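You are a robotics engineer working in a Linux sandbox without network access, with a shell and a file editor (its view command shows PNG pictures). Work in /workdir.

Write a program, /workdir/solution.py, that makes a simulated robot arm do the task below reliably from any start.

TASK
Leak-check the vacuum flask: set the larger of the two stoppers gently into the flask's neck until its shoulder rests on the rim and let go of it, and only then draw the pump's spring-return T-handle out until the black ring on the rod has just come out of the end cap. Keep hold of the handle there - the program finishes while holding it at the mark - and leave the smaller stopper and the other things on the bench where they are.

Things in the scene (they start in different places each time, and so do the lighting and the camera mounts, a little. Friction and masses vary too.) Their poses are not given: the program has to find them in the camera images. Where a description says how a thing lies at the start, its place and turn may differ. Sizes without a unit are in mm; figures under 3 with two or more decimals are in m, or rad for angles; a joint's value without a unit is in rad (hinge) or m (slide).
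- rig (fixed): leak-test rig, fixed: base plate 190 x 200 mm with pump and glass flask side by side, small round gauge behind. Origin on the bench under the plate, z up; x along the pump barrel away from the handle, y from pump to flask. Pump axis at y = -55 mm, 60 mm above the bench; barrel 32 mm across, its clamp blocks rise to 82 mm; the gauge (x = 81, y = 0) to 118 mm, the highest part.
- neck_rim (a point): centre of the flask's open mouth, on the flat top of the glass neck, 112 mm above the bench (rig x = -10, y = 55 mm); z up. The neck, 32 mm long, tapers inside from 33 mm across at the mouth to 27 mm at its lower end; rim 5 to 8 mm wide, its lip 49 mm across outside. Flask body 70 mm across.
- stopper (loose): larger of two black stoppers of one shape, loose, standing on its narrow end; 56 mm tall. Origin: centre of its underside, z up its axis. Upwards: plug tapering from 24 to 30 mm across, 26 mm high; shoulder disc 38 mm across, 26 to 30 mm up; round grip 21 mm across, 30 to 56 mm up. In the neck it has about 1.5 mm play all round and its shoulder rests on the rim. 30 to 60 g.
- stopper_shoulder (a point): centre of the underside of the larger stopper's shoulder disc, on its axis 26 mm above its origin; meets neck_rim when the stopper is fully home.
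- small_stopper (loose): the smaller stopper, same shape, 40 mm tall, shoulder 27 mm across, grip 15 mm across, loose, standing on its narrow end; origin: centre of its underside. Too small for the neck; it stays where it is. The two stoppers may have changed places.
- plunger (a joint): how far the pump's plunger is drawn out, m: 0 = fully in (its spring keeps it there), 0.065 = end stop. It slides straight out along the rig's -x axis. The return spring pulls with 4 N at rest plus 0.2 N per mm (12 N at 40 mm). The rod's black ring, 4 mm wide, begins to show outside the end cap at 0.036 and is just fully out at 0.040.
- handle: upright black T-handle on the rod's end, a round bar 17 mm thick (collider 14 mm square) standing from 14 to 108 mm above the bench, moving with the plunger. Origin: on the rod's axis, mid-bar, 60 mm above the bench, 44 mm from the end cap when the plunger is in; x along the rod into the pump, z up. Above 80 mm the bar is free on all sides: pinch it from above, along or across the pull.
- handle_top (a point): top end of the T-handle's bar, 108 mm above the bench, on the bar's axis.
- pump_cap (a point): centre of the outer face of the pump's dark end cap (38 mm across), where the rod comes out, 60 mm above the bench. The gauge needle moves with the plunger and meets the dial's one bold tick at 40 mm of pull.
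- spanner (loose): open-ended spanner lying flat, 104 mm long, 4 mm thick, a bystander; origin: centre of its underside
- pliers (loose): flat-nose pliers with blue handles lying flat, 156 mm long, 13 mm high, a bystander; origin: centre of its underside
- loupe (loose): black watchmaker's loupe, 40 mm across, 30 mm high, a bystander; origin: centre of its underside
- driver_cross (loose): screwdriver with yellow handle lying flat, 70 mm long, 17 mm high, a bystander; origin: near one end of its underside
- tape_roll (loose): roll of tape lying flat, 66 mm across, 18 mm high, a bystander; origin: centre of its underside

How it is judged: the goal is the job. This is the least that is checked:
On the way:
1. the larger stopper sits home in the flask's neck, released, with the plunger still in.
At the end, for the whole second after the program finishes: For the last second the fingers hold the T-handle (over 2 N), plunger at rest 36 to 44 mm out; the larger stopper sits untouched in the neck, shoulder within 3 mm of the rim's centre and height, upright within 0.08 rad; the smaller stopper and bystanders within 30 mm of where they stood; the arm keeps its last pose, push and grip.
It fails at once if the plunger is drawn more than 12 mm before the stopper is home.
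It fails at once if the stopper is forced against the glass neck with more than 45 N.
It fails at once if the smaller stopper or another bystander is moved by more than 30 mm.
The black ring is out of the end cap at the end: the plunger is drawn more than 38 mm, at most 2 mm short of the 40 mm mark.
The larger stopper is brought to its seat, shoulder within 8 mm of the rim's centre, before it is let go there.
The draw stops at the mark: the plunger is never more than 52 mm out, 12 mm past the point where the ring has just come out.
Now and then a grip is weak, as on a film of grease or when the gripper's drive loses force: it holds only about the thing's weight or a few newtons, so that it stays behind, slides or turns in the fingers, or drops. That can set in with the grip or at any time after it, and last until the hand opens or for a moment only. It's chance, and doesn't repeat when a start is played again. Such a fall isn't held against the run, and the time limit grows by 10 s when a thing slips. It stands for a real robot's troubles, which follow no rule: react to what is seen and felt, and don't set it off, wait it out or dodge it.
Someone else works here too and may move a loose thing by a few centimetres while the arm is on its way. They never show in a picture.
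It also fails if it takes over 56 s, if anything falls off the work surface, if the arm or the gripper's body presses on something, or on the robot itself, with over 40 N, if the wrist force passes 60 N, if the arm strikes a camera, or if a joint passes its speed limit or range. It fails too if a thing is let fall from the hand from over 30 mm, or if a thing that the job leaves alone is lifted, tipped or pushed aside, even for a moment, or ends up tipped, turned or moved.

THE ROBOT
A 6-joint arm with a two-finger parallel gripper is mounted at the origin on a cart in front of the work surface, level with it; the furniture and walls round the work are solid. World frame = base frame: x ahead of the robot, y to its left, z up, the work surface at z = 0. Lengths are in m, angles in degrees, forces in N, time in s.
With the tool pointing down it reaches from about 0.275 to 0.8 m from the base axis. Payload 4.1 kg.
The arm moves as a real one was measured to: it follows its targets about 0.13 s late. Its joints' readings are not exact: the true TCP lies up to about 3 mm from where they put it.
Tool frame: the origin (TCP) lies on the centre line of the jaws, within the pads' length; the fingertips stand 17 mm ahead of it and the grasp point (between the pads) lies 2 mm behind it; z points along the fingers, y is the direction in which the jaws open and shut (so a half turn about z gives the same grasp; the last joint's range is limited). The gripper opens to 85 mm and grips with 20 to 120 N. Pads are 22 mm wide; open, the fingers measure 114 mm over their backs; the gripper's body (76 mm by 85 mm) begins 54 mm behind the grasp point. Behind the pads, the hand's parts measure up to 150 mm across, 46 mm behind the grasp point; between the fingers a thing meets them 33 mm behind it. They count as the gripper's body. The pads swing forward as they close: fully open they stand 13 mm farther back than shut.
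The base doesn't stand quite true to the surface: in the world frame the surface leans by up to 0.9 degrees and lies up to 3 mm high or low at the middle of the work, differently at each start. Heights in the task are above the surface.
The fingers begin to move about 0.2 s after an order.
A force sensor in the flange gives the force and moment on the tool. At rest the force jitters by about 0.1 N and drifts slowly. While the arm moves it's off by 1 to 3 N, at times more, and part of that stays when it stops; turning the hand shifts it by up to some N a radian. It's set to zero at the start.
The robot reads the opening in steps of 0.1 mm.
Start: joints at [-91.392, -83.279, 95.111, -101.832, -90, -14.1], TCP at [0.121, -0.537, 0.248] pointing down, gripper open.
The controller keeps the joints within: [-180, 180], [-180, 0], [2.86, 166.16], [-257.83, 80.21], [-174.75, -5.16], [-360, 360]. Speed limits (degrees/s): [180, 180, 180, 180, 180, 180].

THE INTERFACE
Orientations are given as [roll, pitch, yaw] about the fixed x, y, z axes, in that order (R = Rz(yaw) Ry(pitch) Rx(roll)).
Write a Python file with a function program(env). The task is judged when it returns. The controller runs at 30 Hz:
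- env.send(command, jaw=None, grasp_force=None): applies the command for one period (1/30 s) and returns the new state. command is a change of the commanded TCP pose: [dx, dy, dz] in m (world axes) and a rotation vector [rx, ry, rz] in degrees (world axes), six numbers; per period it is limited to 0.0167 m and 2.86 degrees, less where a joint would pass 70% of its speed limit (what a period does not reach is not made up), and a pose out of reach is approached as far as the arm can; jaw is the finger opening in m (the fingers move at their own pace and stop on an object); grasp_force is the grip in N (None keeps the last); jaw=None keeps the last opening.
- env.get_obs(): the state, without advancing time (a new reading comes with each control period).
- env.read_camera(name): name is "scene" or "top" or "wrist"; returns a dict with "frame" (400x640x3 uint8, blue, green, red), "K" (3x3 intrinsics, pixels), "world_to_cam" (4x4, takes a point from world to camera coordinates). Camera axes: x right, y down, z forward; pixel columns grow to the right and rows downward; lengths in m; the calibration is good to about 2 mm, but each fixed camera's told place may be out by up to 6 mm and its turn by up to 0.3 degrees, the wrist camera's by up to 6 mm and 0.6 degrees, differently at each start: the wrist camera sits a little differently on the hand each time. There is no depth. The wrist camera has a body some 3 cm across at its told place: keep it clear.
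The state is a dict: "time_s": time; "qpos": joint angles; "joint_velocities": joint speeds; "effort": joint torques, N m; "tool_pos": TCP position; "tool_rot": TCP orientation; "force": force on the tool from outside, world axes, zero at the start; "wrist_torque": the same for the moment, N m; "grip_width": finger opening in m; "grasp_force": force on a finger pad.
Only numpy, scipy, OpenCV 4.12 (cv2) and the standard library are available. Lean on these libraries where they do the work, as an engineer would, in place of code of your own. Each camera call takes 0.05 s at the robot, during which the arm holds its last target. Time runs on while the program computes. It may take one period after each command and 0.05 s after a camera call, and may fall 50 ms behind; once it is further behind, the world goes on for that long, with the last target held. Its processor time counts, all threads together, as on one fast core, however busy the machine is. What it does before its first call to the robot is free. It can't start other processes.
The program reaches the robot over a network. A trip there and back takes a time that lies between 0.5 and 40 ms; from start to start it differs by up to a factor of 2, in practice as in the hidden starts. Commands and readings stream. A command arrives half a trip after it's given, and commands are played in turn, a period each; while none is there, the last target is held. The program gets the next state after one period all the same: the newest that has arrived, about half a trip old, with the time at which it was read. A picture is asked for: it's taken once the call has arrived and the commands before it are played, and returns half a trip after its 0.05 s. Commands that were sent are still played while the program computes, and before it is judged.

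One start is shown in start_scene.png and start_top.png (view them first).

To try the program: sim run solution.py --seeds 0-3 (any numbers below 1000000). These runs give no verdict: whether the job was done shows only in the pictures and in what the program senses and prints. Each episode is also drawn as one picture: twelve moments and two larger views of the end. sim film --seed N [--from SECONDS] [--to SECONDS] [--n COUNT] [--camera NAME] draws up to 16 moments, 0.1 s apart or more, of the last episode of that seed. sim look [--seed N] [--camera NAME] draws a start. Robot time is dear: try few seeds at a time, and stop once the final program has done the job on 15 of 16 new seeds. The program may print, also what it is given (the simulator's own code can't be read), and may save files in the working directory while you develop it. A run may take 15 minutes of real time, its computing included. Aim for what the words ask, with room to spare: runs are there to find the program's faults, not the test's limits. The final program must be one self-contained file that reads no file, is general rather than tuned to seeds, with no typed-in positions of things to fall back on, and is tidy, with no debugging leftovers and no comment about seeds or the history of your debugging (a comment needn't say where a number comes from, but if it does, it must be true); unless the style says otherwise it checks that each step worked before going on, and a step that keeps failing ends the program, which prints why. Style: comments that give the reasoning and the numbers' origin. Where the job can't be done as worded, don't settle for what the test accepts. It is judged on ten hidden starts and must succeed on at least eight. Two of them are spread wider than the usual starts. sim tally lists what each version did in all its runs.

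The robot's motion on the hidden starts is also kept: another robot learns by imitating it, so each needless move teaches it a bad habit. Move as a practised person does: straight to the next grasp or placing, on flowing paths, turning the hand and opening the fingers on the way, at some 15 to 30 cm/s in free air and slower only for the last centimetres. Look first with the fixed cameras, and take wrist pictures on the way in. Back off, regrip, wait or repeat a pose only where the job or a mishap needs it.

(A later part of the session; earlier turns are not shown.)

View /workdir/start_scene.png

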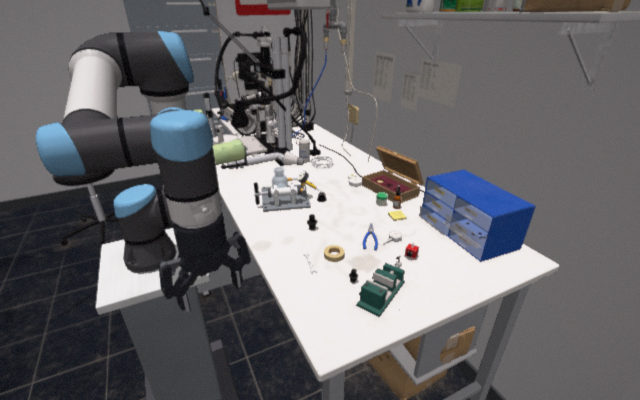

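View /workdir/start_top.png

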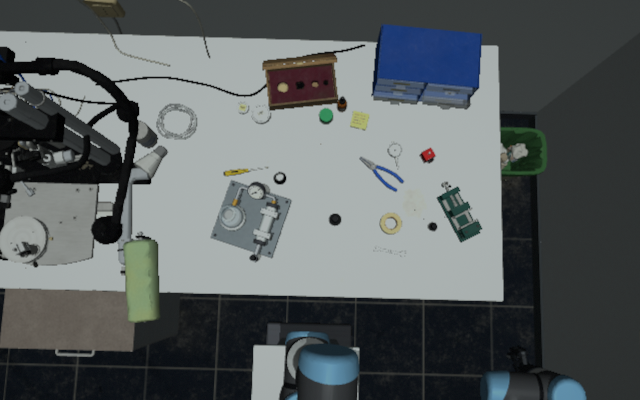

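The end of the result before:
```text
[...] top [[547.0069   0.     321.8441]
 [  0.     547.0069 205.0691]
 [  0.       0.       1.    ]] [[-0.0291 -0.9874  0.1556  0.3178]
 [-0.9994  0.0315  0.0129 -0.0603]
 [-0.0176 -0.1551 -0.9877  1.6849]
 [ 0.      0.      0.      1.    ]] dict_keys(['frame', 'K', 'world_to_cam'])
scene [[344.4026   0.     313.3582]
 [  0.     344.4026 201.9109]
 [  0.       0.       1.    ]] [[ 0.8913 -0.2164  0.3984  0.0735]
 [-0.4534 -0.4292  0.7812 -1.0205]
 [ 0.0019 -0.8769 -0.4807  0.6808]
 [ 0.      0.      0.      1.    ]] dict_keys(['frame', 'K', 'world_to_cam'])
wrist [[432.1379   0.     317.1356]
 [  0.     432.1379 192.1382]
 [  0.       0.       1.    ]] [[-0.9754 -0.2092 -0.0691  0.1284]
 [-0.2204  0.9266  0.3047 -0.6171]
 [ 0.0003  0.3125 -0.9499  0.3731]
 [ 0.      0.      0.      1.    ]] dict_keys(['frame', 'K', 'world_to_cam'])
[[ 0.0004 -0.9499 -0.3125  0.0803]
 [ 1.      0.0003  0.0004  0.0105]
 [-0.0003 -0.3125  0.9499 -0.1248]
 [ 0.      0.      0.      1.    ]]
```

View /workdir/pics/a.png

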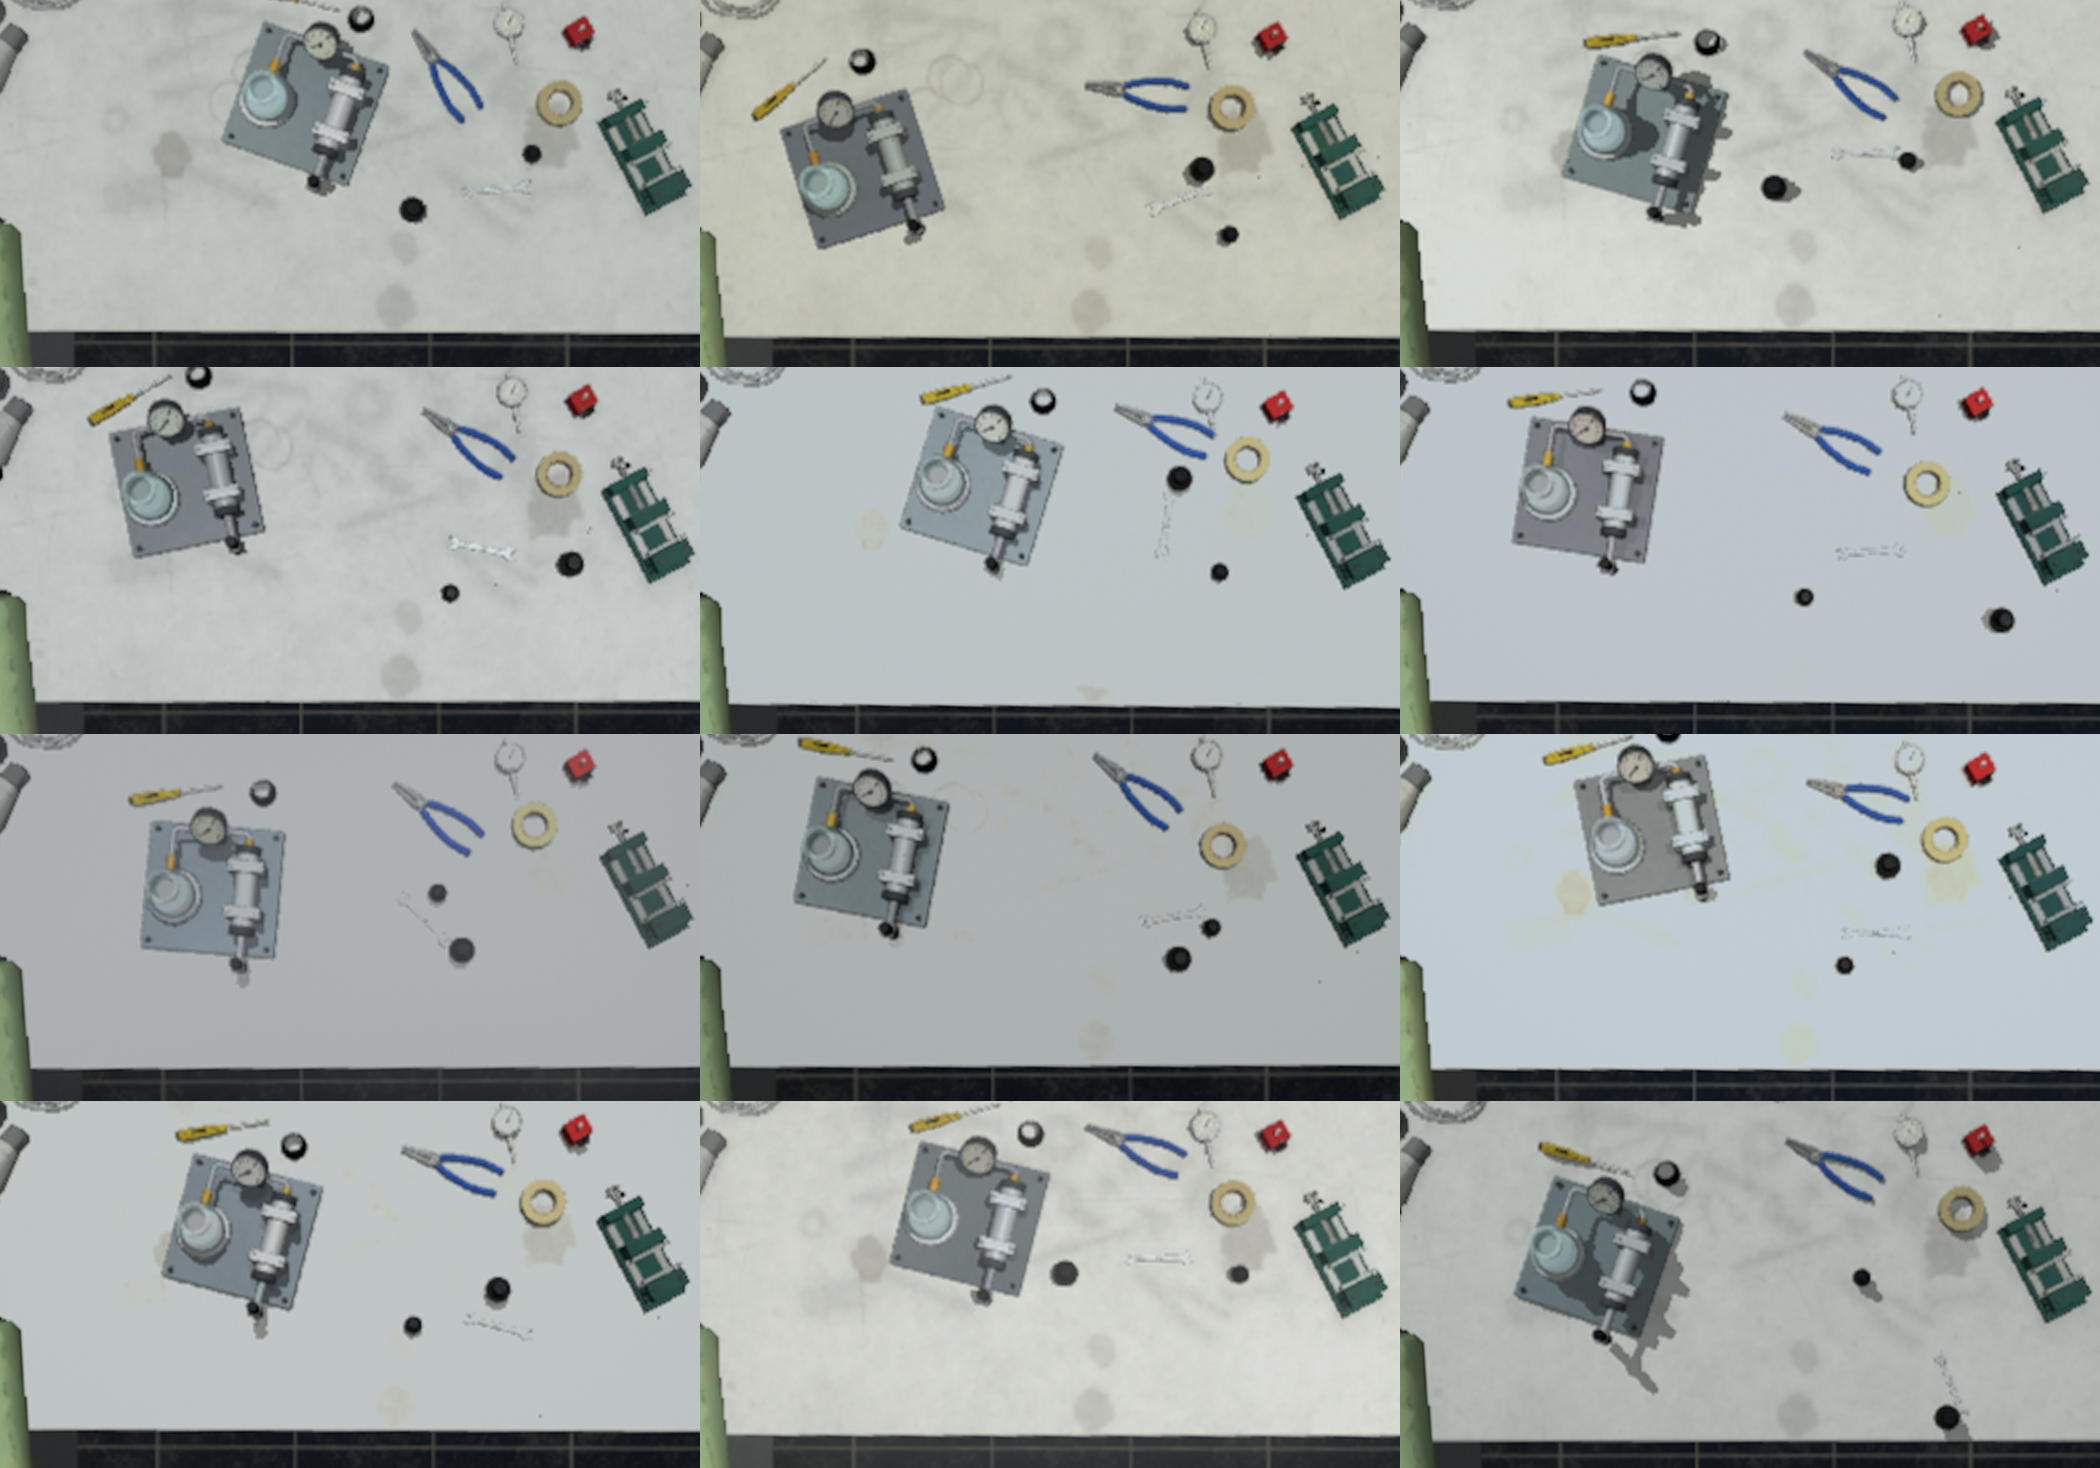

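```bash
cd /workdir; cat > dev/survey.py <<'E'
import pickle, numpy as np
from scipy.spatial.transform import Rotation as R
def program(env):
    o=env.get_obs(); st={'p':np.array(o['tool_pos']),'R':R.from_euler('xyz',o['tool_rot'],degrees=True)}
    pics=[];log=[]
    def snap(tag):
        c=env.read_camera('wrist'); c['obs']=env.get_obs(); c['tag']=tag; pics.append(c)
    def go(p,yaw,jaw=None,mid=False):
        p=np.array(p);Rn=R.from_euler('xyz',[180,0,yaw],degrees=True)
        d=p-st['p'];rv=(Rn*st['R'].inv()).as_rotvec(degrees=True)
        n=int(max(np.linalg.norm(d)/.25,np.linalg.norm(rv)/50,.5)*30)
        s=np.linspace(0,1,n+1);s=s*s*(3-2*s)
        for k,ds in enumerate(np.diff(s)):
            o=env.send(np.r_[d*ds,rv*ds],jaw=jaw);log.append((st['p']+d*s[k+1],o))
            if mid and k==int(n*.6): snap('moving')
        st['p']=p;st['R']=Rn
        for k in range(10): log.append((p,env.send(np.zeros(6))))
        snap('still')
    go([.485,-.115,.16],0)
    go([.485,-.115,.10],0,.05)
    go([.5,-.05,.22],0,.021)
    go([.63,.0,.22],0,mid=True)
    go([.64,.09,.22],0,mid=True)
    go([.63,.09,.15],0,.085)
    go([.64,.11,.19],-100)
    go([.55,.03,.22],-108,.045)
    go([.52,.025,.15],-108,.014)
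    pickle.dump((pics,log),open('/workdir/data/survey.pkl','wb'))
E
sim run dev/survey.py --seeds 0; cat > dev/v2.py <<'E'
import pickle,numpy as np,cv2
pics,log=pickle.load(open('data/survey.pkl','rb'))
ims=[p['frame'] for p in pics]; ims+= [0*ims[0]]*(-len(ims)%3)
cv2.imwrite('pics/a.png',np.vstack([np.hstack(ims[i:i+3]) for i in range(0,len(ims),3)]))
E
python3 dev/v2.py
```

View /workdir/pics/a.png

```text
seed 0: ran (12.98 s)
  peaks (forces smoothed over 0.04 s; joint_speed as a share of its limit): {'wrist_N': 2.98, 'joint_speed': 0.42}
seed 0 drawn, picture: /workdir/pics/film_13_0.png
1 run
```

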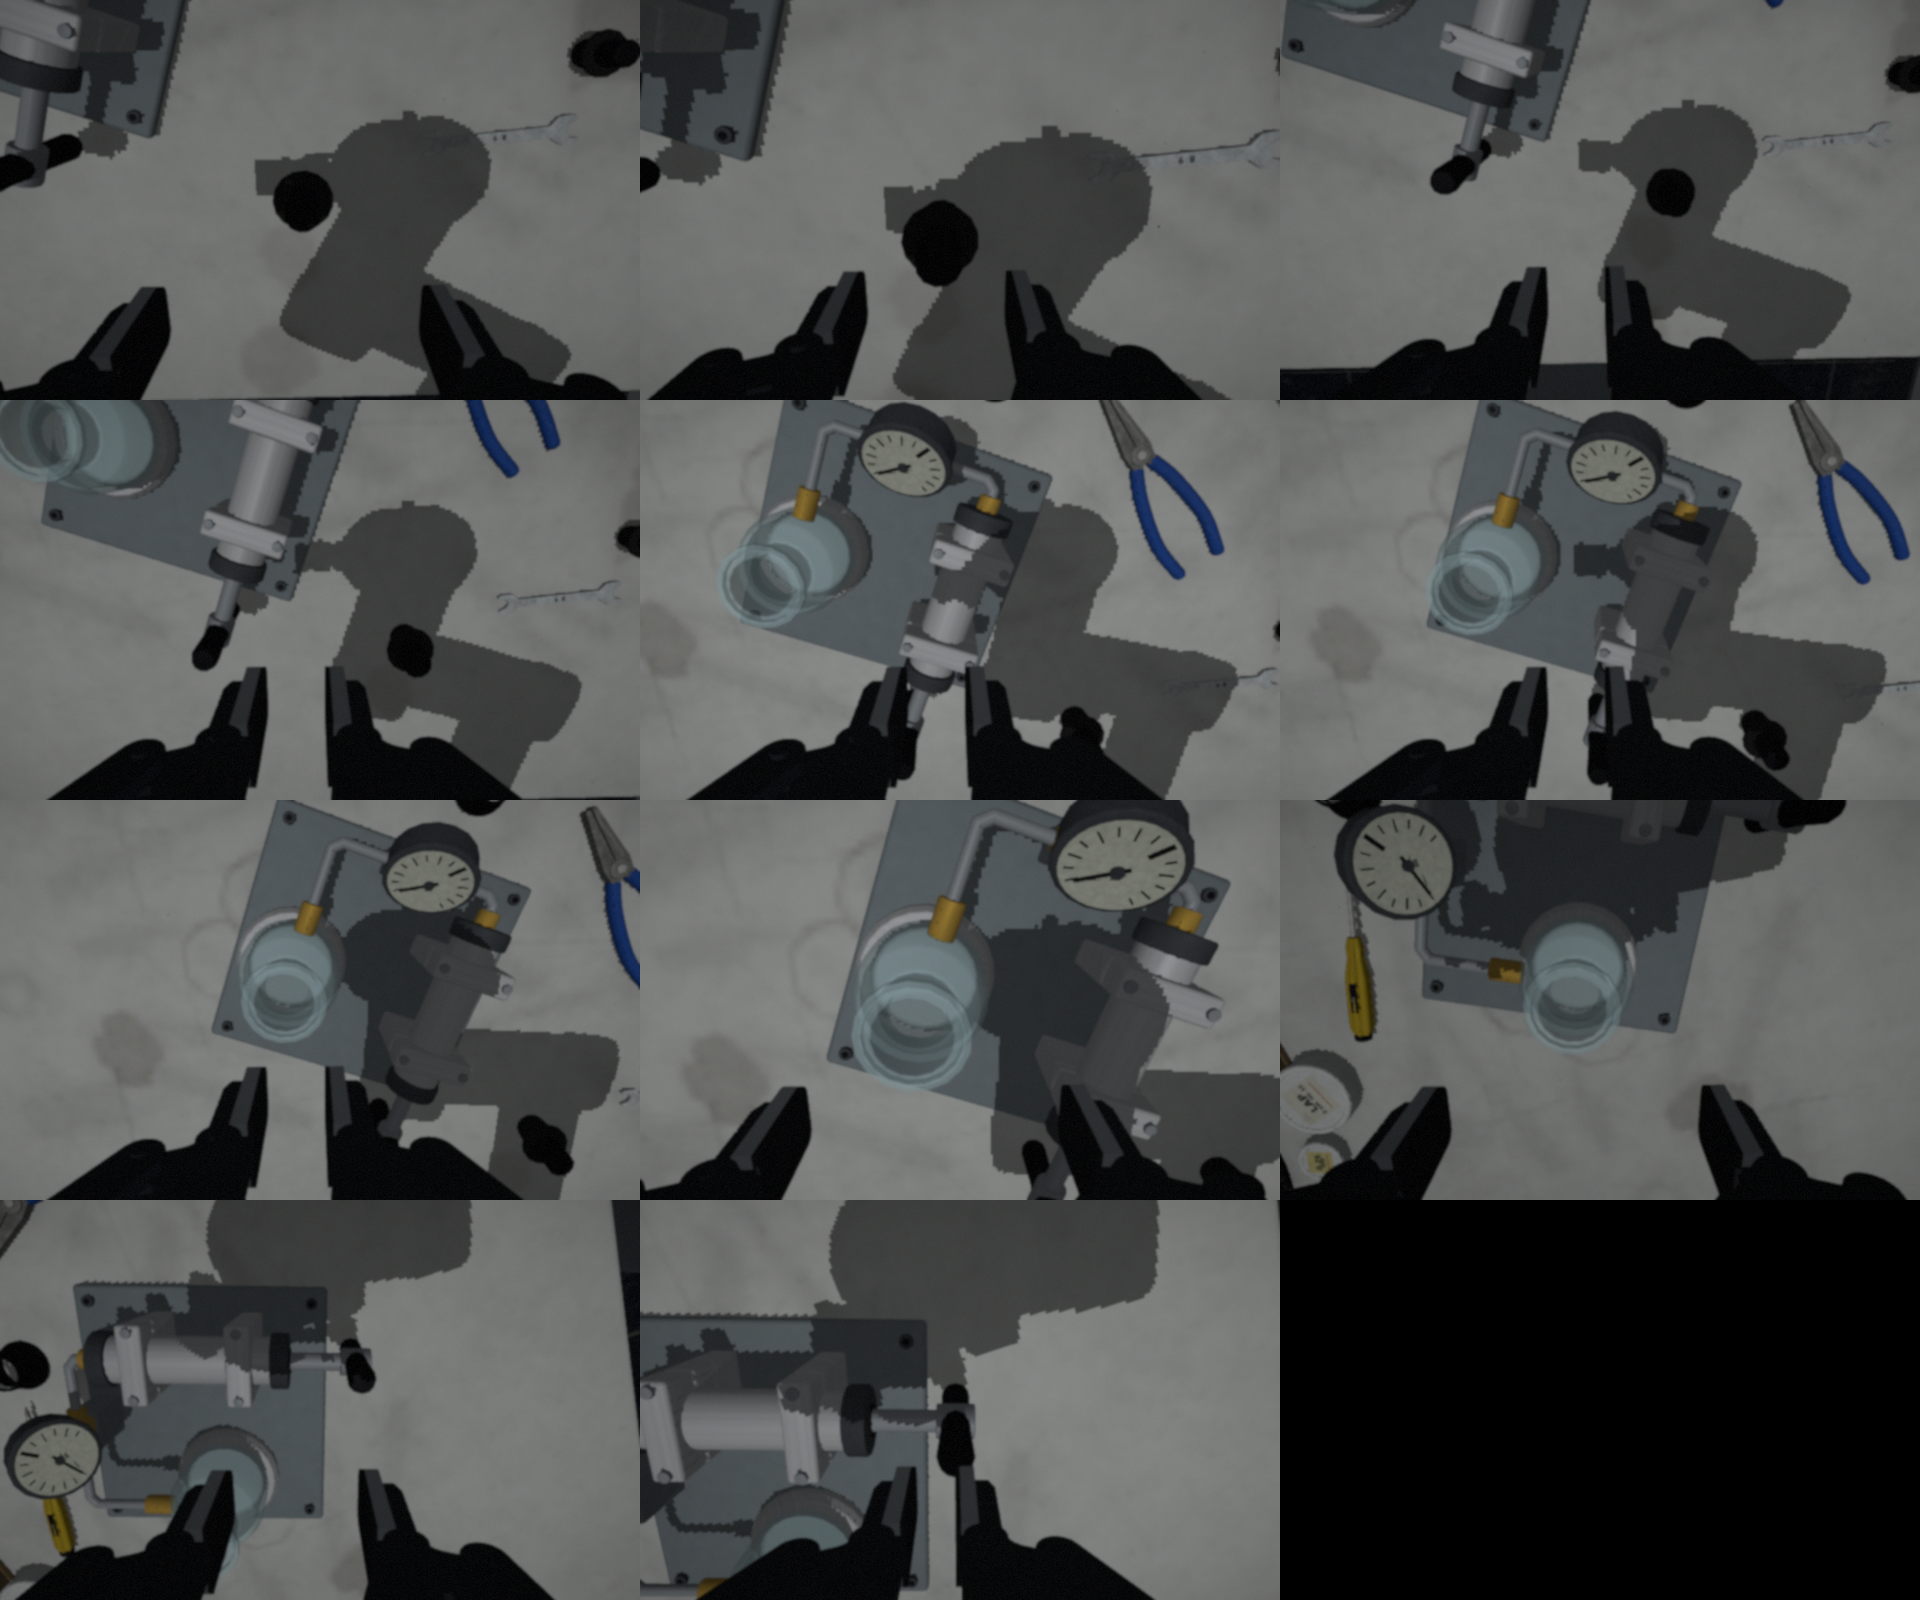

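```bash
cd /workdir; ls . dev data; cat > dev/v3.py <<'E'
import pickle,numpy as np,cv2
from scipy.spatial.transform import Rotation as R
np.set_printoptions(precision=4,suppress=True,linewidth=170)
pics,log=pickle.load(open('data/survey.pkl','rb'))
def T(o):
    T=np.eye(4);T[:3,:3]=R.from_euler('xyz',o['tool_rot'],degrees=True).as_matrix();T[:3,3]=o['tool_pos'];return T
for p in pics:
    print(p['tag'],p['obs']['time_s'],p['obs']['tool_pos'],p['obs']['grip_width'],(np.linalg.inv(T(p['obs']))@np.linalg.inv(p['world_to_cam']))[:3,3],p['obs']['force'],p['obs']['wrist_torque'])
for c,o in log[55:125:2]: print(round(o['time_s'],3),c,(o['tool_pos']-c)*1e3,o['force'].round(1),o['grip_width'])
g=lambda i:cv2.resize((255*(pics[i]['frame']/160.).clip(0,1)**.6).astype('u1'),None,fx=1.5,fy=1.5,interpolation=cv2.INTER_CUBIC)
cv2.imwrite('pics/a.png',np.vstack([np.hstack([g(1),g(6)]),np.hstack([g(7),g(10)])]))
E
python3 dev/v3.py
```

View /workdir/pics/a.png

View /workdir/pics/film_13_0.png

```text
.:
data
dev
pics
start_scene.png
start_top.png

data:
s0.pkl
s1.pkl
s10.pkl
s11.pkl
s2.pkl
s3.pkl
s4.pkl
s5.pkl
s6.pkl
s7.pkl
s8.pkl
s9.pkl
survey.pkl

dev:
cap.py
survey.py
v.py
v2.py
still 2.6333 [ 0.485 -0.115  0.16 ] 0.085396 [ 0.0803  0.0105 -0.1248] [-7.1042 -3.3947 -0.349 ] [-0.1284  0.2227  0.0582]
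still 3.55 [ 0.485 -0.115  0.1  ] 0.050024 [ 0.0803  0.0105 -0.1248] [-7.2255 -3.2279  0.4013] [-0.0993  0.2423  0.0639]
still 4.4917 [ 0.5  -0.05  0.22] 0.021016 [ 0.0803  0.0105 -0.1248] [-7.0974 -3.4279 -1.6693] [-0.1293  0.2392  0.0433]
moving 4.9083 [ 0.5682 -0.0246  0.2208] 0.021016 [ 0.0613  0.0177 -0.1248] [-2.2087 -3.0081  0.2364] [ 0.0186 -0.1919  0.0524]
still 5.525 [ 0.63 -0.    0.22] 0.021016 [ 0.0802  0.0105 -0.1248] [-7.0962 -3.7917 -0.4209] [-0.1156  0.2397  0.0544]
moving 5.9333 [0.6358 0.0495 0.22  ] 0.021016 [ 0.0789  0.0228 -0.1248] [-4.6673 -0.7902  1.0008] [0.1492 0.1838 0.056 ]
still 6.5167 [0.64 0.09 0.22] 0.021016 [ 0.0803  0.0105 -0.1248] [-6.6227 -3.4974 -0.1413] [-0.1182  0.2181  0.0611]
still 7.425 [0.63 0.09 0.15] 0.084952 [ 0.0803  0.0105 -0.1248] [-6.3126 -3.2818 -0.6779] [-0.1135  0.2211  0.0392]
still 9.8417 [0.64 0.11 0.19] 0.084952 [ 0.0803  0.0105 -0.1248] [ 1.6812 -1.8388 -0.3953] [-0.0545 -0.0616 -0.0076]
still 10.7583 [0.55 0.03 0.22] 0.044992 [ 0.0802  0.0105 -0.1248] [ 2.7735 -1.3702  0.1572] [-0.036  -0.1058  0.0099]
still 11.675 [0.52  0.025 0.15 ] 0.01406 [ 0.0803  0.0105 -0.1249] [ 2.5246 -1.4053  0.0168] [-0.0276 -0.0872  0.014 ]
1.858 [ 0.4588 -0.1454  0.1664] [-21.9706 -26.1096   5.4818] [-4.8 -3.8 -0.7] 0.085396
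1.925 [ 0.4671 -0.1358  0.1644] [-19.4576 -23.0758   4.8412] [-4.2 -1.8 -0.5] 0.085396
1.992 [ 0.4739 -0.1278  0.1627] [-16.6977 -19.7501   4.1458] [-6.  -1.9 -0.3] 0.085396
2.058 [ 0.4792 -0.1217  0.1614] [-13.6866 -16.1402   3.376 ] [-6.3 -2.7 -0.3] 0.085396
2.125 [ 0.4829 -0.1175  0.1605] [-10.417  -12.2536   2.562 ] [-7.6 -2.5 -0.6] 0.085396
2.192 [ 0.4848 -0.1153  0.1601] [-6.9064 -8.0837  1.68  ] [-7.1 -3.  -0.3] 0.085396
2.258 [ 0.485 -0.115  0.16 ] [-3.3816 -3.9177  0.7955] [-6.3 -2.5  0.3] 0.085396
2.325 [ 0.485 -0.115  0.16 ] [-1.3138 -1.4619  0.3156] [-6.3 -3.  -0.3] 0.085396
2.392 [ 0.485 -0.115  0.16 ] [-0.4631 -0.4776  0.0805] [-7.  -3.7 -1.5] 0.085396
2.458 [ 0.485 -0.115  0.16 ] [-0.1637 -0.1436  0.0065] [-6.7 -3.4 -0.7] 0.085396
2.525 [ 0.485 -0.115  0.16 ] [-0.0539 -0.0463 -0.0008] [-7.1 -3.8 -0.6] 0.085396
2.667 [ 0.485  -0.115   0.1592] [-0.0039 -0.0015  0.7653] [-6.9 -3.7 -0.6] 0.085396
2.733 [ 0.485  -0.115   0.1538] [ 0.0275 -0.0123  6.0925] [-6.8 -3.5 -0.6] 0.085396
2.8 [ 0.485  -0.115   0.1444] [ 0.106  -0.0492 13.5373] [-6.2 -3.6  0.1] 0.085396
2.867 [ 0.485 -0.115  0.133] [ 0.2468 -0.1239 19.7899] [-6.9 -4.2  1.4] 0.08480399999999999
2.933 [ 0.485  -0.115   0.1211] [ 0.2796 -0.1354 23.2124] [-5.9 -2.3  1.1] 0.076516
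3.0 [ 0.485  -0.115   0.1105] [ 0.248  -0.121  23.2073] [-7.2 -5.4  0.7] 0.06748799999999999
3.067 [ 0.485  -0.115   0.1029] [ 0.1701 -0.0947 19.6872] [-6.5 -2.8  0.2] 0.057867999999999996
3.133 [ 0.485 -0.115  0.1  ] [ 0.0319 -0.0249 12.5653] [-6.9 -3.7 -0.9] 0.05032
3.2 [ 0.485 -0.115  0.1  ] [-0.1371  0.0488  5.323 ] [-7.3 -3.8 -1. ] 0.050024
3.267 [ 0.485 -0.115  0.1  ] [-0.1465  0.0575  1.8733] [-6.4 -3.1  0.5] 0.050024
3.333 [ 0.485 -0.115  0.1  ] [-0.1057  0.0446  0.5674] [-6.8 -3.1 -0.2] 0.050024
3.4 [ 0.485 -0.115  0.1  ] [-0.0472  0.0158  0.1669] [-7.2 -3.4  0.3] 0.050024
3.467 [ 0.485 -0.115  0.1  ] [-0.0195  0.0005  0.0501] [-7.6 -2.9 -0. ] 0.050024
3.617 [ 0.4856 -0.1122  0.1052] [-0.6498 -2.7841 -5.1313] [-7.5 -3.2 -0.1] 0.050024
3.683 [ 0.4873 -0.1048  0.1188] [ -2.3363  -9.3527 -17.5176] [-7.1 -3.8 -1.4] 0.050024
3.75 [ 0.4897 -0.0944  0.138 ] [ -4.0995 -16.3467 -30.712 ] [-7.1 -4.3 -3.5] 0.050024
3.817 [ 0.4925 -0.0825  0.16  ] [ -5.1457 -21.595  -40.3232] [-4.7 -4.4 -2.3] 0.045287999999999995
3.883 [ 0.4953 -0.0706  0.182 ] [ -5.3609 -24.135  -44.712 ] [-5.2 -4.4 -1.8] 0.035519999999999996
3.95 [ 0.4977 -0.0602  0.2012] [ -4.854  -23.576  -43.3381] [-6.7 -2.7 -1.6] 0.025456
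4.017 [ 0.4994 -0.0528  0.2148] [ -3.7324 -19.7653 -36.0232] [-7.6 -0.9  1. ] 0.021016
4.083 [ 0.5  -0.05  0.22] [ -2.052  -12.6746 -22.7414] [-5.8 -4.4  1.1] 0.021016
4.15 [ 0.5  -0.05  0.22] [-0.5202 -5.601  -9.5852] [-6.4 -2.6  1.1] 0.021016
4.217 [ 0.5  -0.05  0.22] [ 0.054  -2.052  -3.1809] [-5.6 -3.4  1.3] 0.021016
4.283 [ 0.5  -0.05  0.22] [ 0.0865 -0.6798 -0.9842] [-6.5 -3.4 -0.9] 0.021016
```

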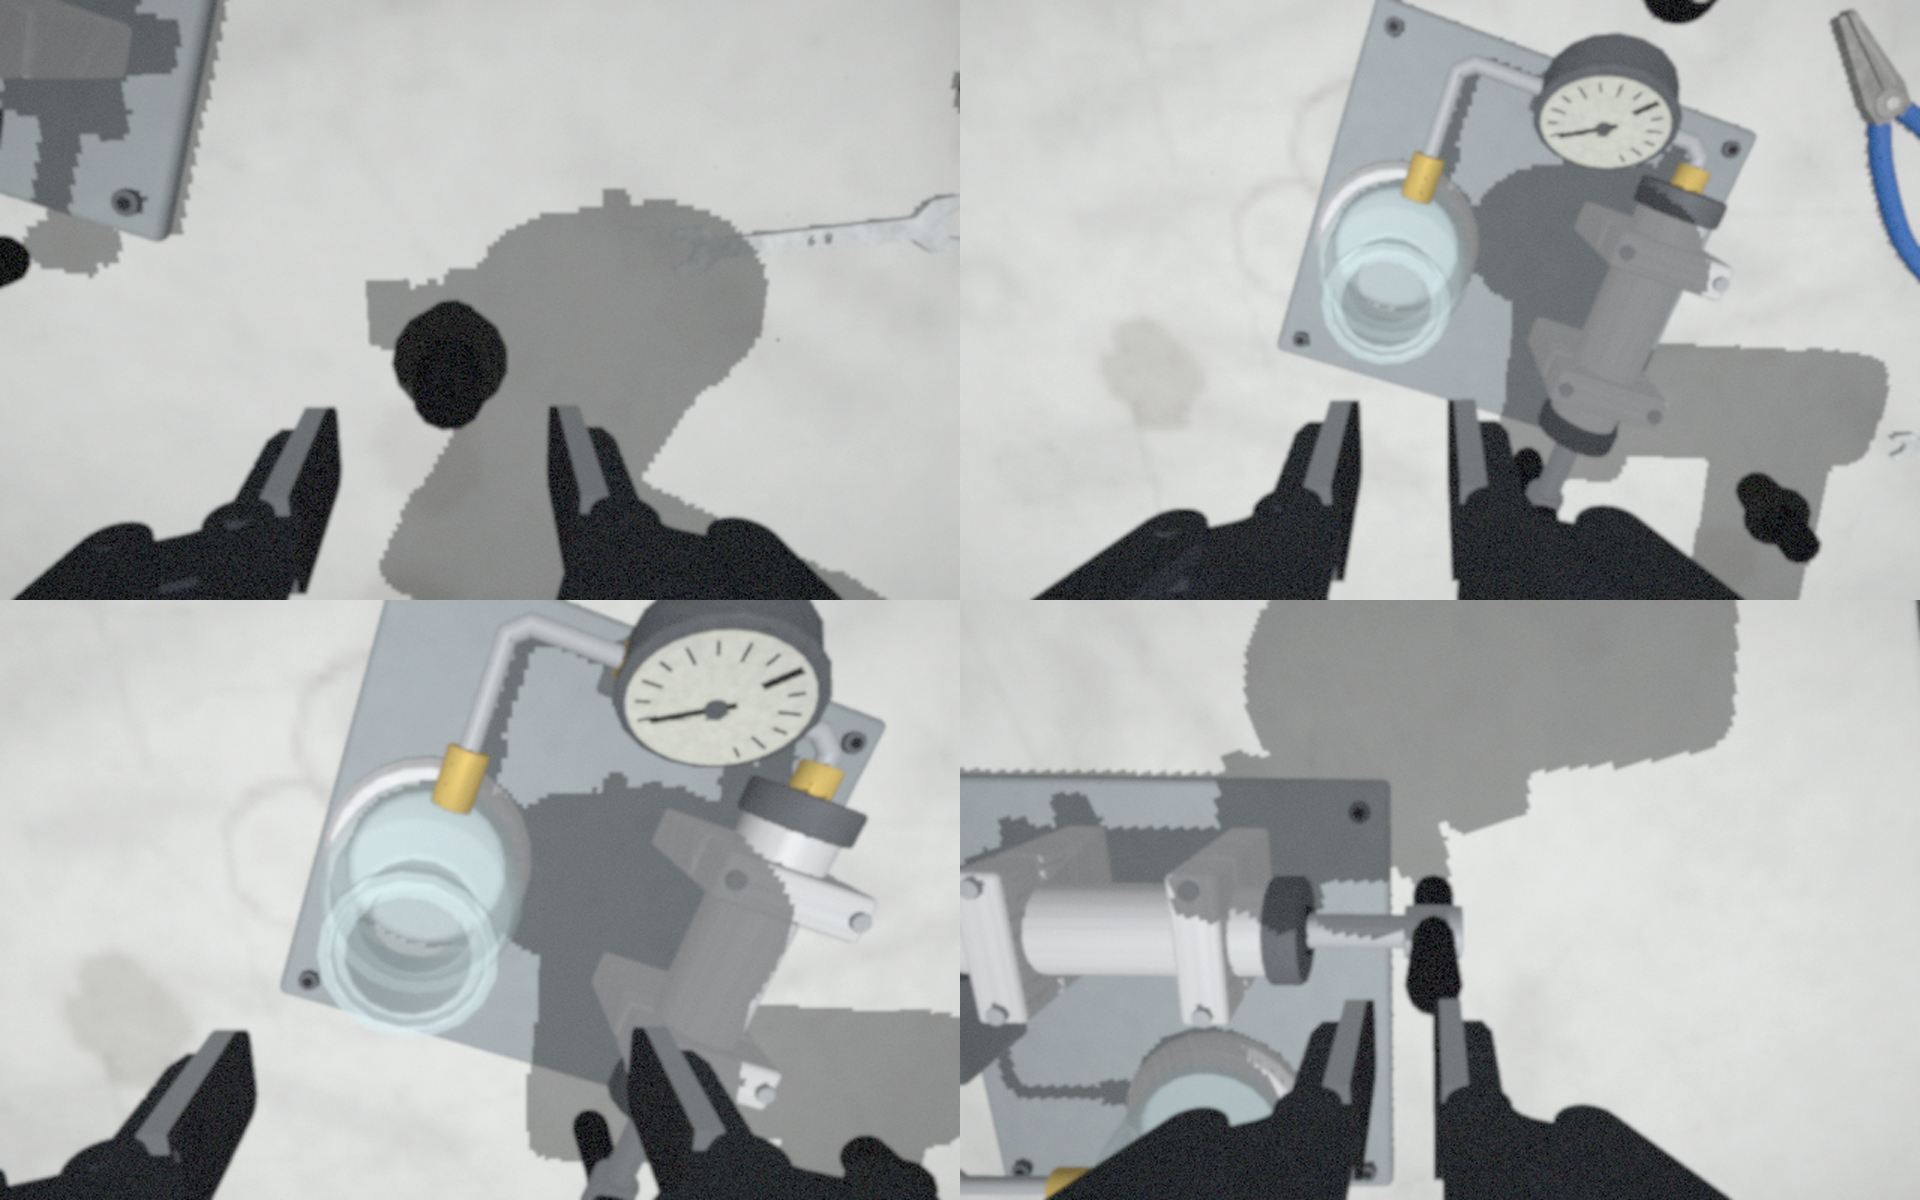

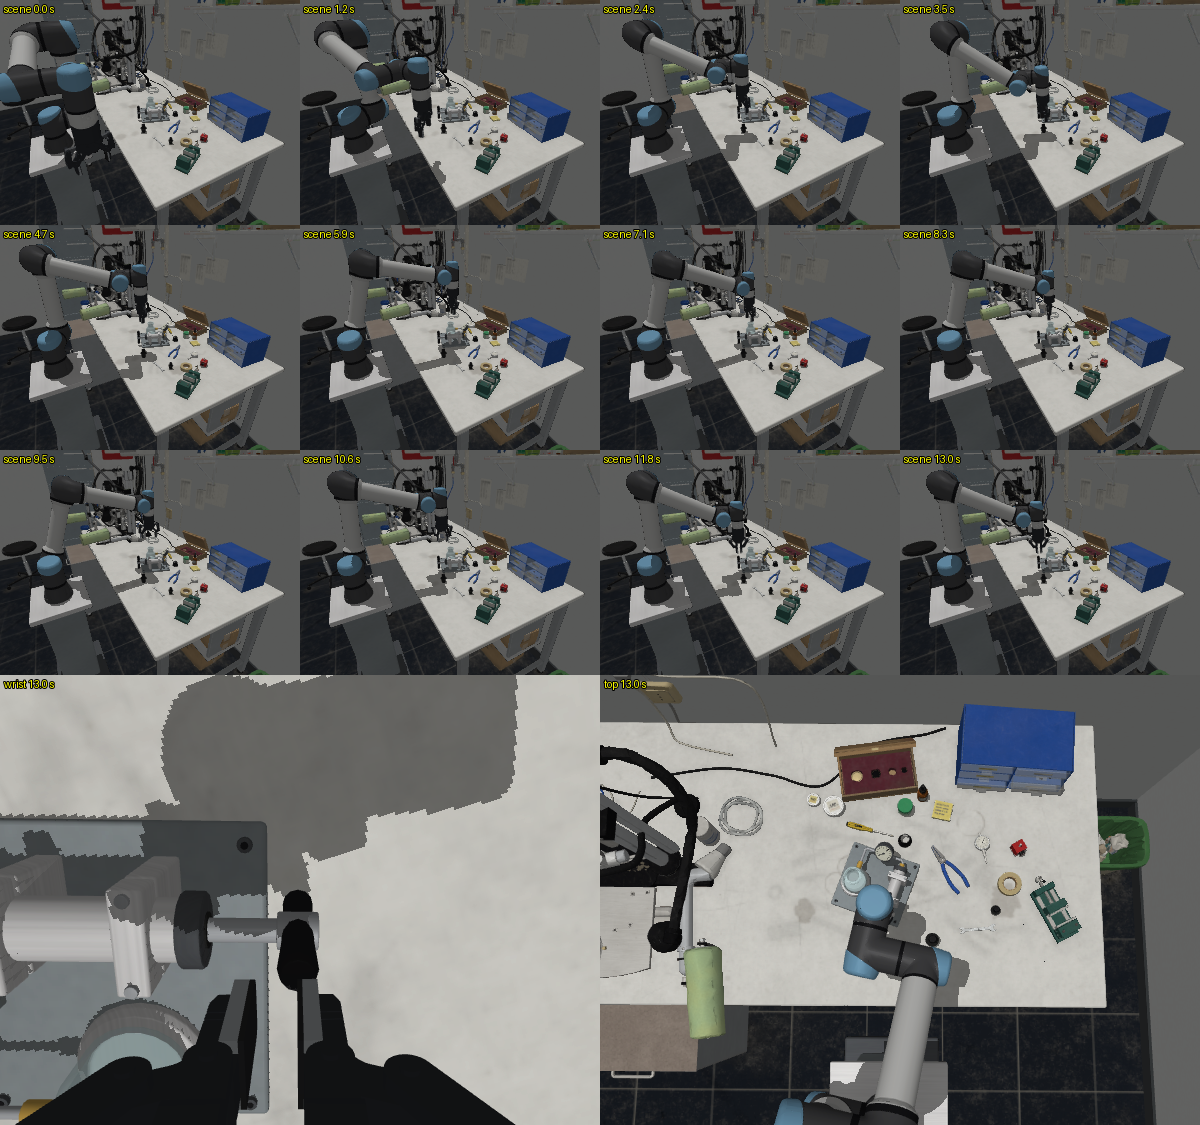

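```bash
cd /workdir; cat > dev/ba.py <<'E'
import pickle,numpy as np,cv2
from scipy.spatial.transform import Rotation as R
from scipy.optimize import least_squares
np.set_printoptions(precision=2,suppress=True,linewidth=170)
pics,log=pickle.load(open('data/survey.pkl','rb'))
# 0:(-,-) 1:(-,+) 2:(+,+) 3:(+,-) 4 hub 5 tick
O={0:{0:(135,117)},1:{0:(83,135)},2:{0:(255,125),1:(16,45)},3:{0:(281,186),1:(56,115)},4:{3:(394,87),4:(264,68),5:(283,54)},
5:{2:(214,10),3:(444,92),4:(334,76),5:(356,63)},6:{2:(290,18),3:(514,99),1:(227,226),4:(429,86),5:(457,73)},7:{3:(569,95),1:(206,253),4:(477,73),5:(522,52)},
8:{2:(157,186),1:(384,219),4:(129,65),5:(95,42)},9:{3:(88,100),0:(311,103),1:(309,308),4:(60,260),5:(30,255)},10:{0:(266,141)}}
obs=[]
for i,d in O.items():
    g=np.log(cv2.cvtColor(pics[i]['frame'],cv2.COLOR_BGR2GRAY).astype('f4')+8)
    for k,(u,v) in d.items():
        s=2 if k<4 else 3
        b=cv2.GaussianBlur(g,(0,0),s)-cv2.GaussianBlur(g,(0,0),1.6*s)
        if k<5:
            w=b[v-3:v+4,u-3:u+4];a,c=np.unravel_index(w.argmin(),w.shape);v+=a-3;u+=c-3
            f=lambda a,b,c:.5*(a-c)/(a-2*b+c)
            u,v=u+f(*b[v,u-1:u+2]),v+f(*b[v-1:v+2,u])
        obs.append((i,k,u,v))
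K=pics[0]['K']
def H(rv,t):
    T=np.eye(4);T[:3,:3]=R.from_rotvec(rv).as_matrix();T[:3,3]=t;return T
def proj(x,i,P):
    M=H(x[6:9],x[9:12])@pics[i]['world_to_cam']@H(x[:3],x[3:6])
    q=P@M[:3,:3].T+M[:3,3];q=q[...,:2]/q[...,2:]
    q=q*(1+x[20]+x[21]*(q**2).sum(-1,keepdims=True))
    return q*K[0,0]+K[:2,2]
ZS=.010
def L(x):
    a,b=x[12:14];return np.array([[-a,-b,ZS],[-a,b,ZS],[a,b,ZS],[a,-b,ZS],x[14:17],x[17:20]])
for wd in (1,1e5):
  def res(x): return np.r_[np.ravel([proj(x,i,L(x)[k])-(u,v) for i,k,u,v in obs]),x[20:]*wd,x[9:12]/.012,x[6:9]/.02]
  x0=np.r_[0,0,-.3,.64,.04,0,np.zeros(6),.083,.088,.07,0,.1,.075,-.015,.105,0,0]
  s=least_squares(res,x0);x=s.x
  sd=np.sqrt(np.diag(np.linalg.inv(s.jac.T@s.jac)))*.3
  if __name__=='__main__':
    print('rms',s.fun.std(),'rig',np.degrees(x[:3]),x[3:6]*1e3,'cam',np.degrees(x[6:9]),x[9:12]*1e3,sd[9:12]*1e3,'dist',x[20:]*100,sd[20:]*100);print(L(x)*1e3)
if __name__=='__main__':
  for o,r in zip(obs,s.fun.reshape(-1,2)):print(o[:2],r,end=';')
  th=np.linspace(0,2*np.pi,40);c,sn=np.cos(th),np.sin(th)
  cz=lambda p,r:np.c_[r*c,r*sn,0*c]+p
  cx=lambda p,r:np.c_[0*c,r*c,r*sn]+p
  ims=[]
  for i in (2,7,9,10):
    im=cv2.resize((255*(pics[i]['frame']/160.).clip(0,1)**.6).astype('u1'),None,fx=1.5,fy=1.5,interpolation=cv2.INTER_CUBIC)
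    for P in [cz([-10,55,112],24.5),cz([-10,55,112],16.5),cz([-104,-55,108],8.5),cz([-104,-55,14],8.5),cx([-60,-55,60],19),np.array([[-95,-100,8],[-95,100,8],[95,100,8],[95,-100,8]])]:
        cv2.polylines(im,[(((proj(x,i,P/1e3)+.5)*1.5-.5)*16).astype('i4')],True,(0,0,255),1,cv2.LINE_AA,4)
    ims.append(im)
  cv2.imwrite('pics/a.png',np.vstack([np.hstack(ims[:2]),np.hstack(ims[2:])]))
E
python3 dev/ba.py
```

View /workdir/pics/a.png

```text
rms 0.2805170448077669 rig [  0.34   0.08 -19.22] [638.37  43.84  11.63] cam [-0.09 -0.3  -0.61] [3.14 2.64 0.91] [0.2  1.14 3.42] dist [-0.33  0.1 ] [0.23 0.21]
[[-83.04 -88.07  10.  ]
 [-83.04  88.07  10.  ]
 [ 83.04  88.07  10.  ]
 [ 83.04 -88.07  10.  ]
 [ 70.44  -0.36  92.54]
 [ 80.9   -8.92 102.56]]
rms 0.2850859565574865 rig [  0.32   0.08 -19.23] [638.33  43.84  10.86] cam [-0.11 -0.29 -0.62] [3.11 2.76 0.94] [0.19 1.13 3.42] dist [-0.  0.] [0. 0.]
[[-83.   -88.05  10.  ]
 [-83.    88.05  10.  ]
 [ 83.    88.05  10.  ]
 [ 83.   -88.05  10.  ]
 [ 70.46  -0.4   92.65]
 [ 80.93  -8.98 102.73]]
(0, 0) [0.22 0.01];(1, 0) [0.27 0.13];(2, 0) [-0.15 -0.1 ];(2, 1) [-0.09 -0.03];(3, 0) [0.02 0.14];(3, 1) [-0.09  0.16];(4, 3) [ 0.1  -0.02];(4, 4) [-0.36  0.09];(4, 5) [-0.26 -0.2 ];(5, 2) [0.32 0.25];(5, 3) [-0.   -0.04];(5, 4) [-0.08 -0.12];(5, 5) [-0.54 -0.71];(6, 2) [-0.07  0.09];(6, 3) [0.01 0.03];(6, 1) [-0.02  0.07];(6, 4) [ 0.15 -0.15];(6, 5) [ 0.09 -0.27];(7, 3) [ 0.04 -0.14];(7, 1) [ 0.06 -0.39];(7, 4) [ 0.55 -0.3 ];(7, 5) [-0.28  1.12];(8, 2) [0.12 0.  ];(8, 1) [-0.02 -0.34];(8, 4) [0.47 0.05];(8, 5) [-0.39 -0.31];(9, 3) [-0.16  0.24];(9, 0) [0.12 0.14];(9, 1) [0.07 0.67];(9, 4) [0.33 0.15];(9, 5) [-0.37 -0.55];(10, 0) [-0.06  0.31];
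```

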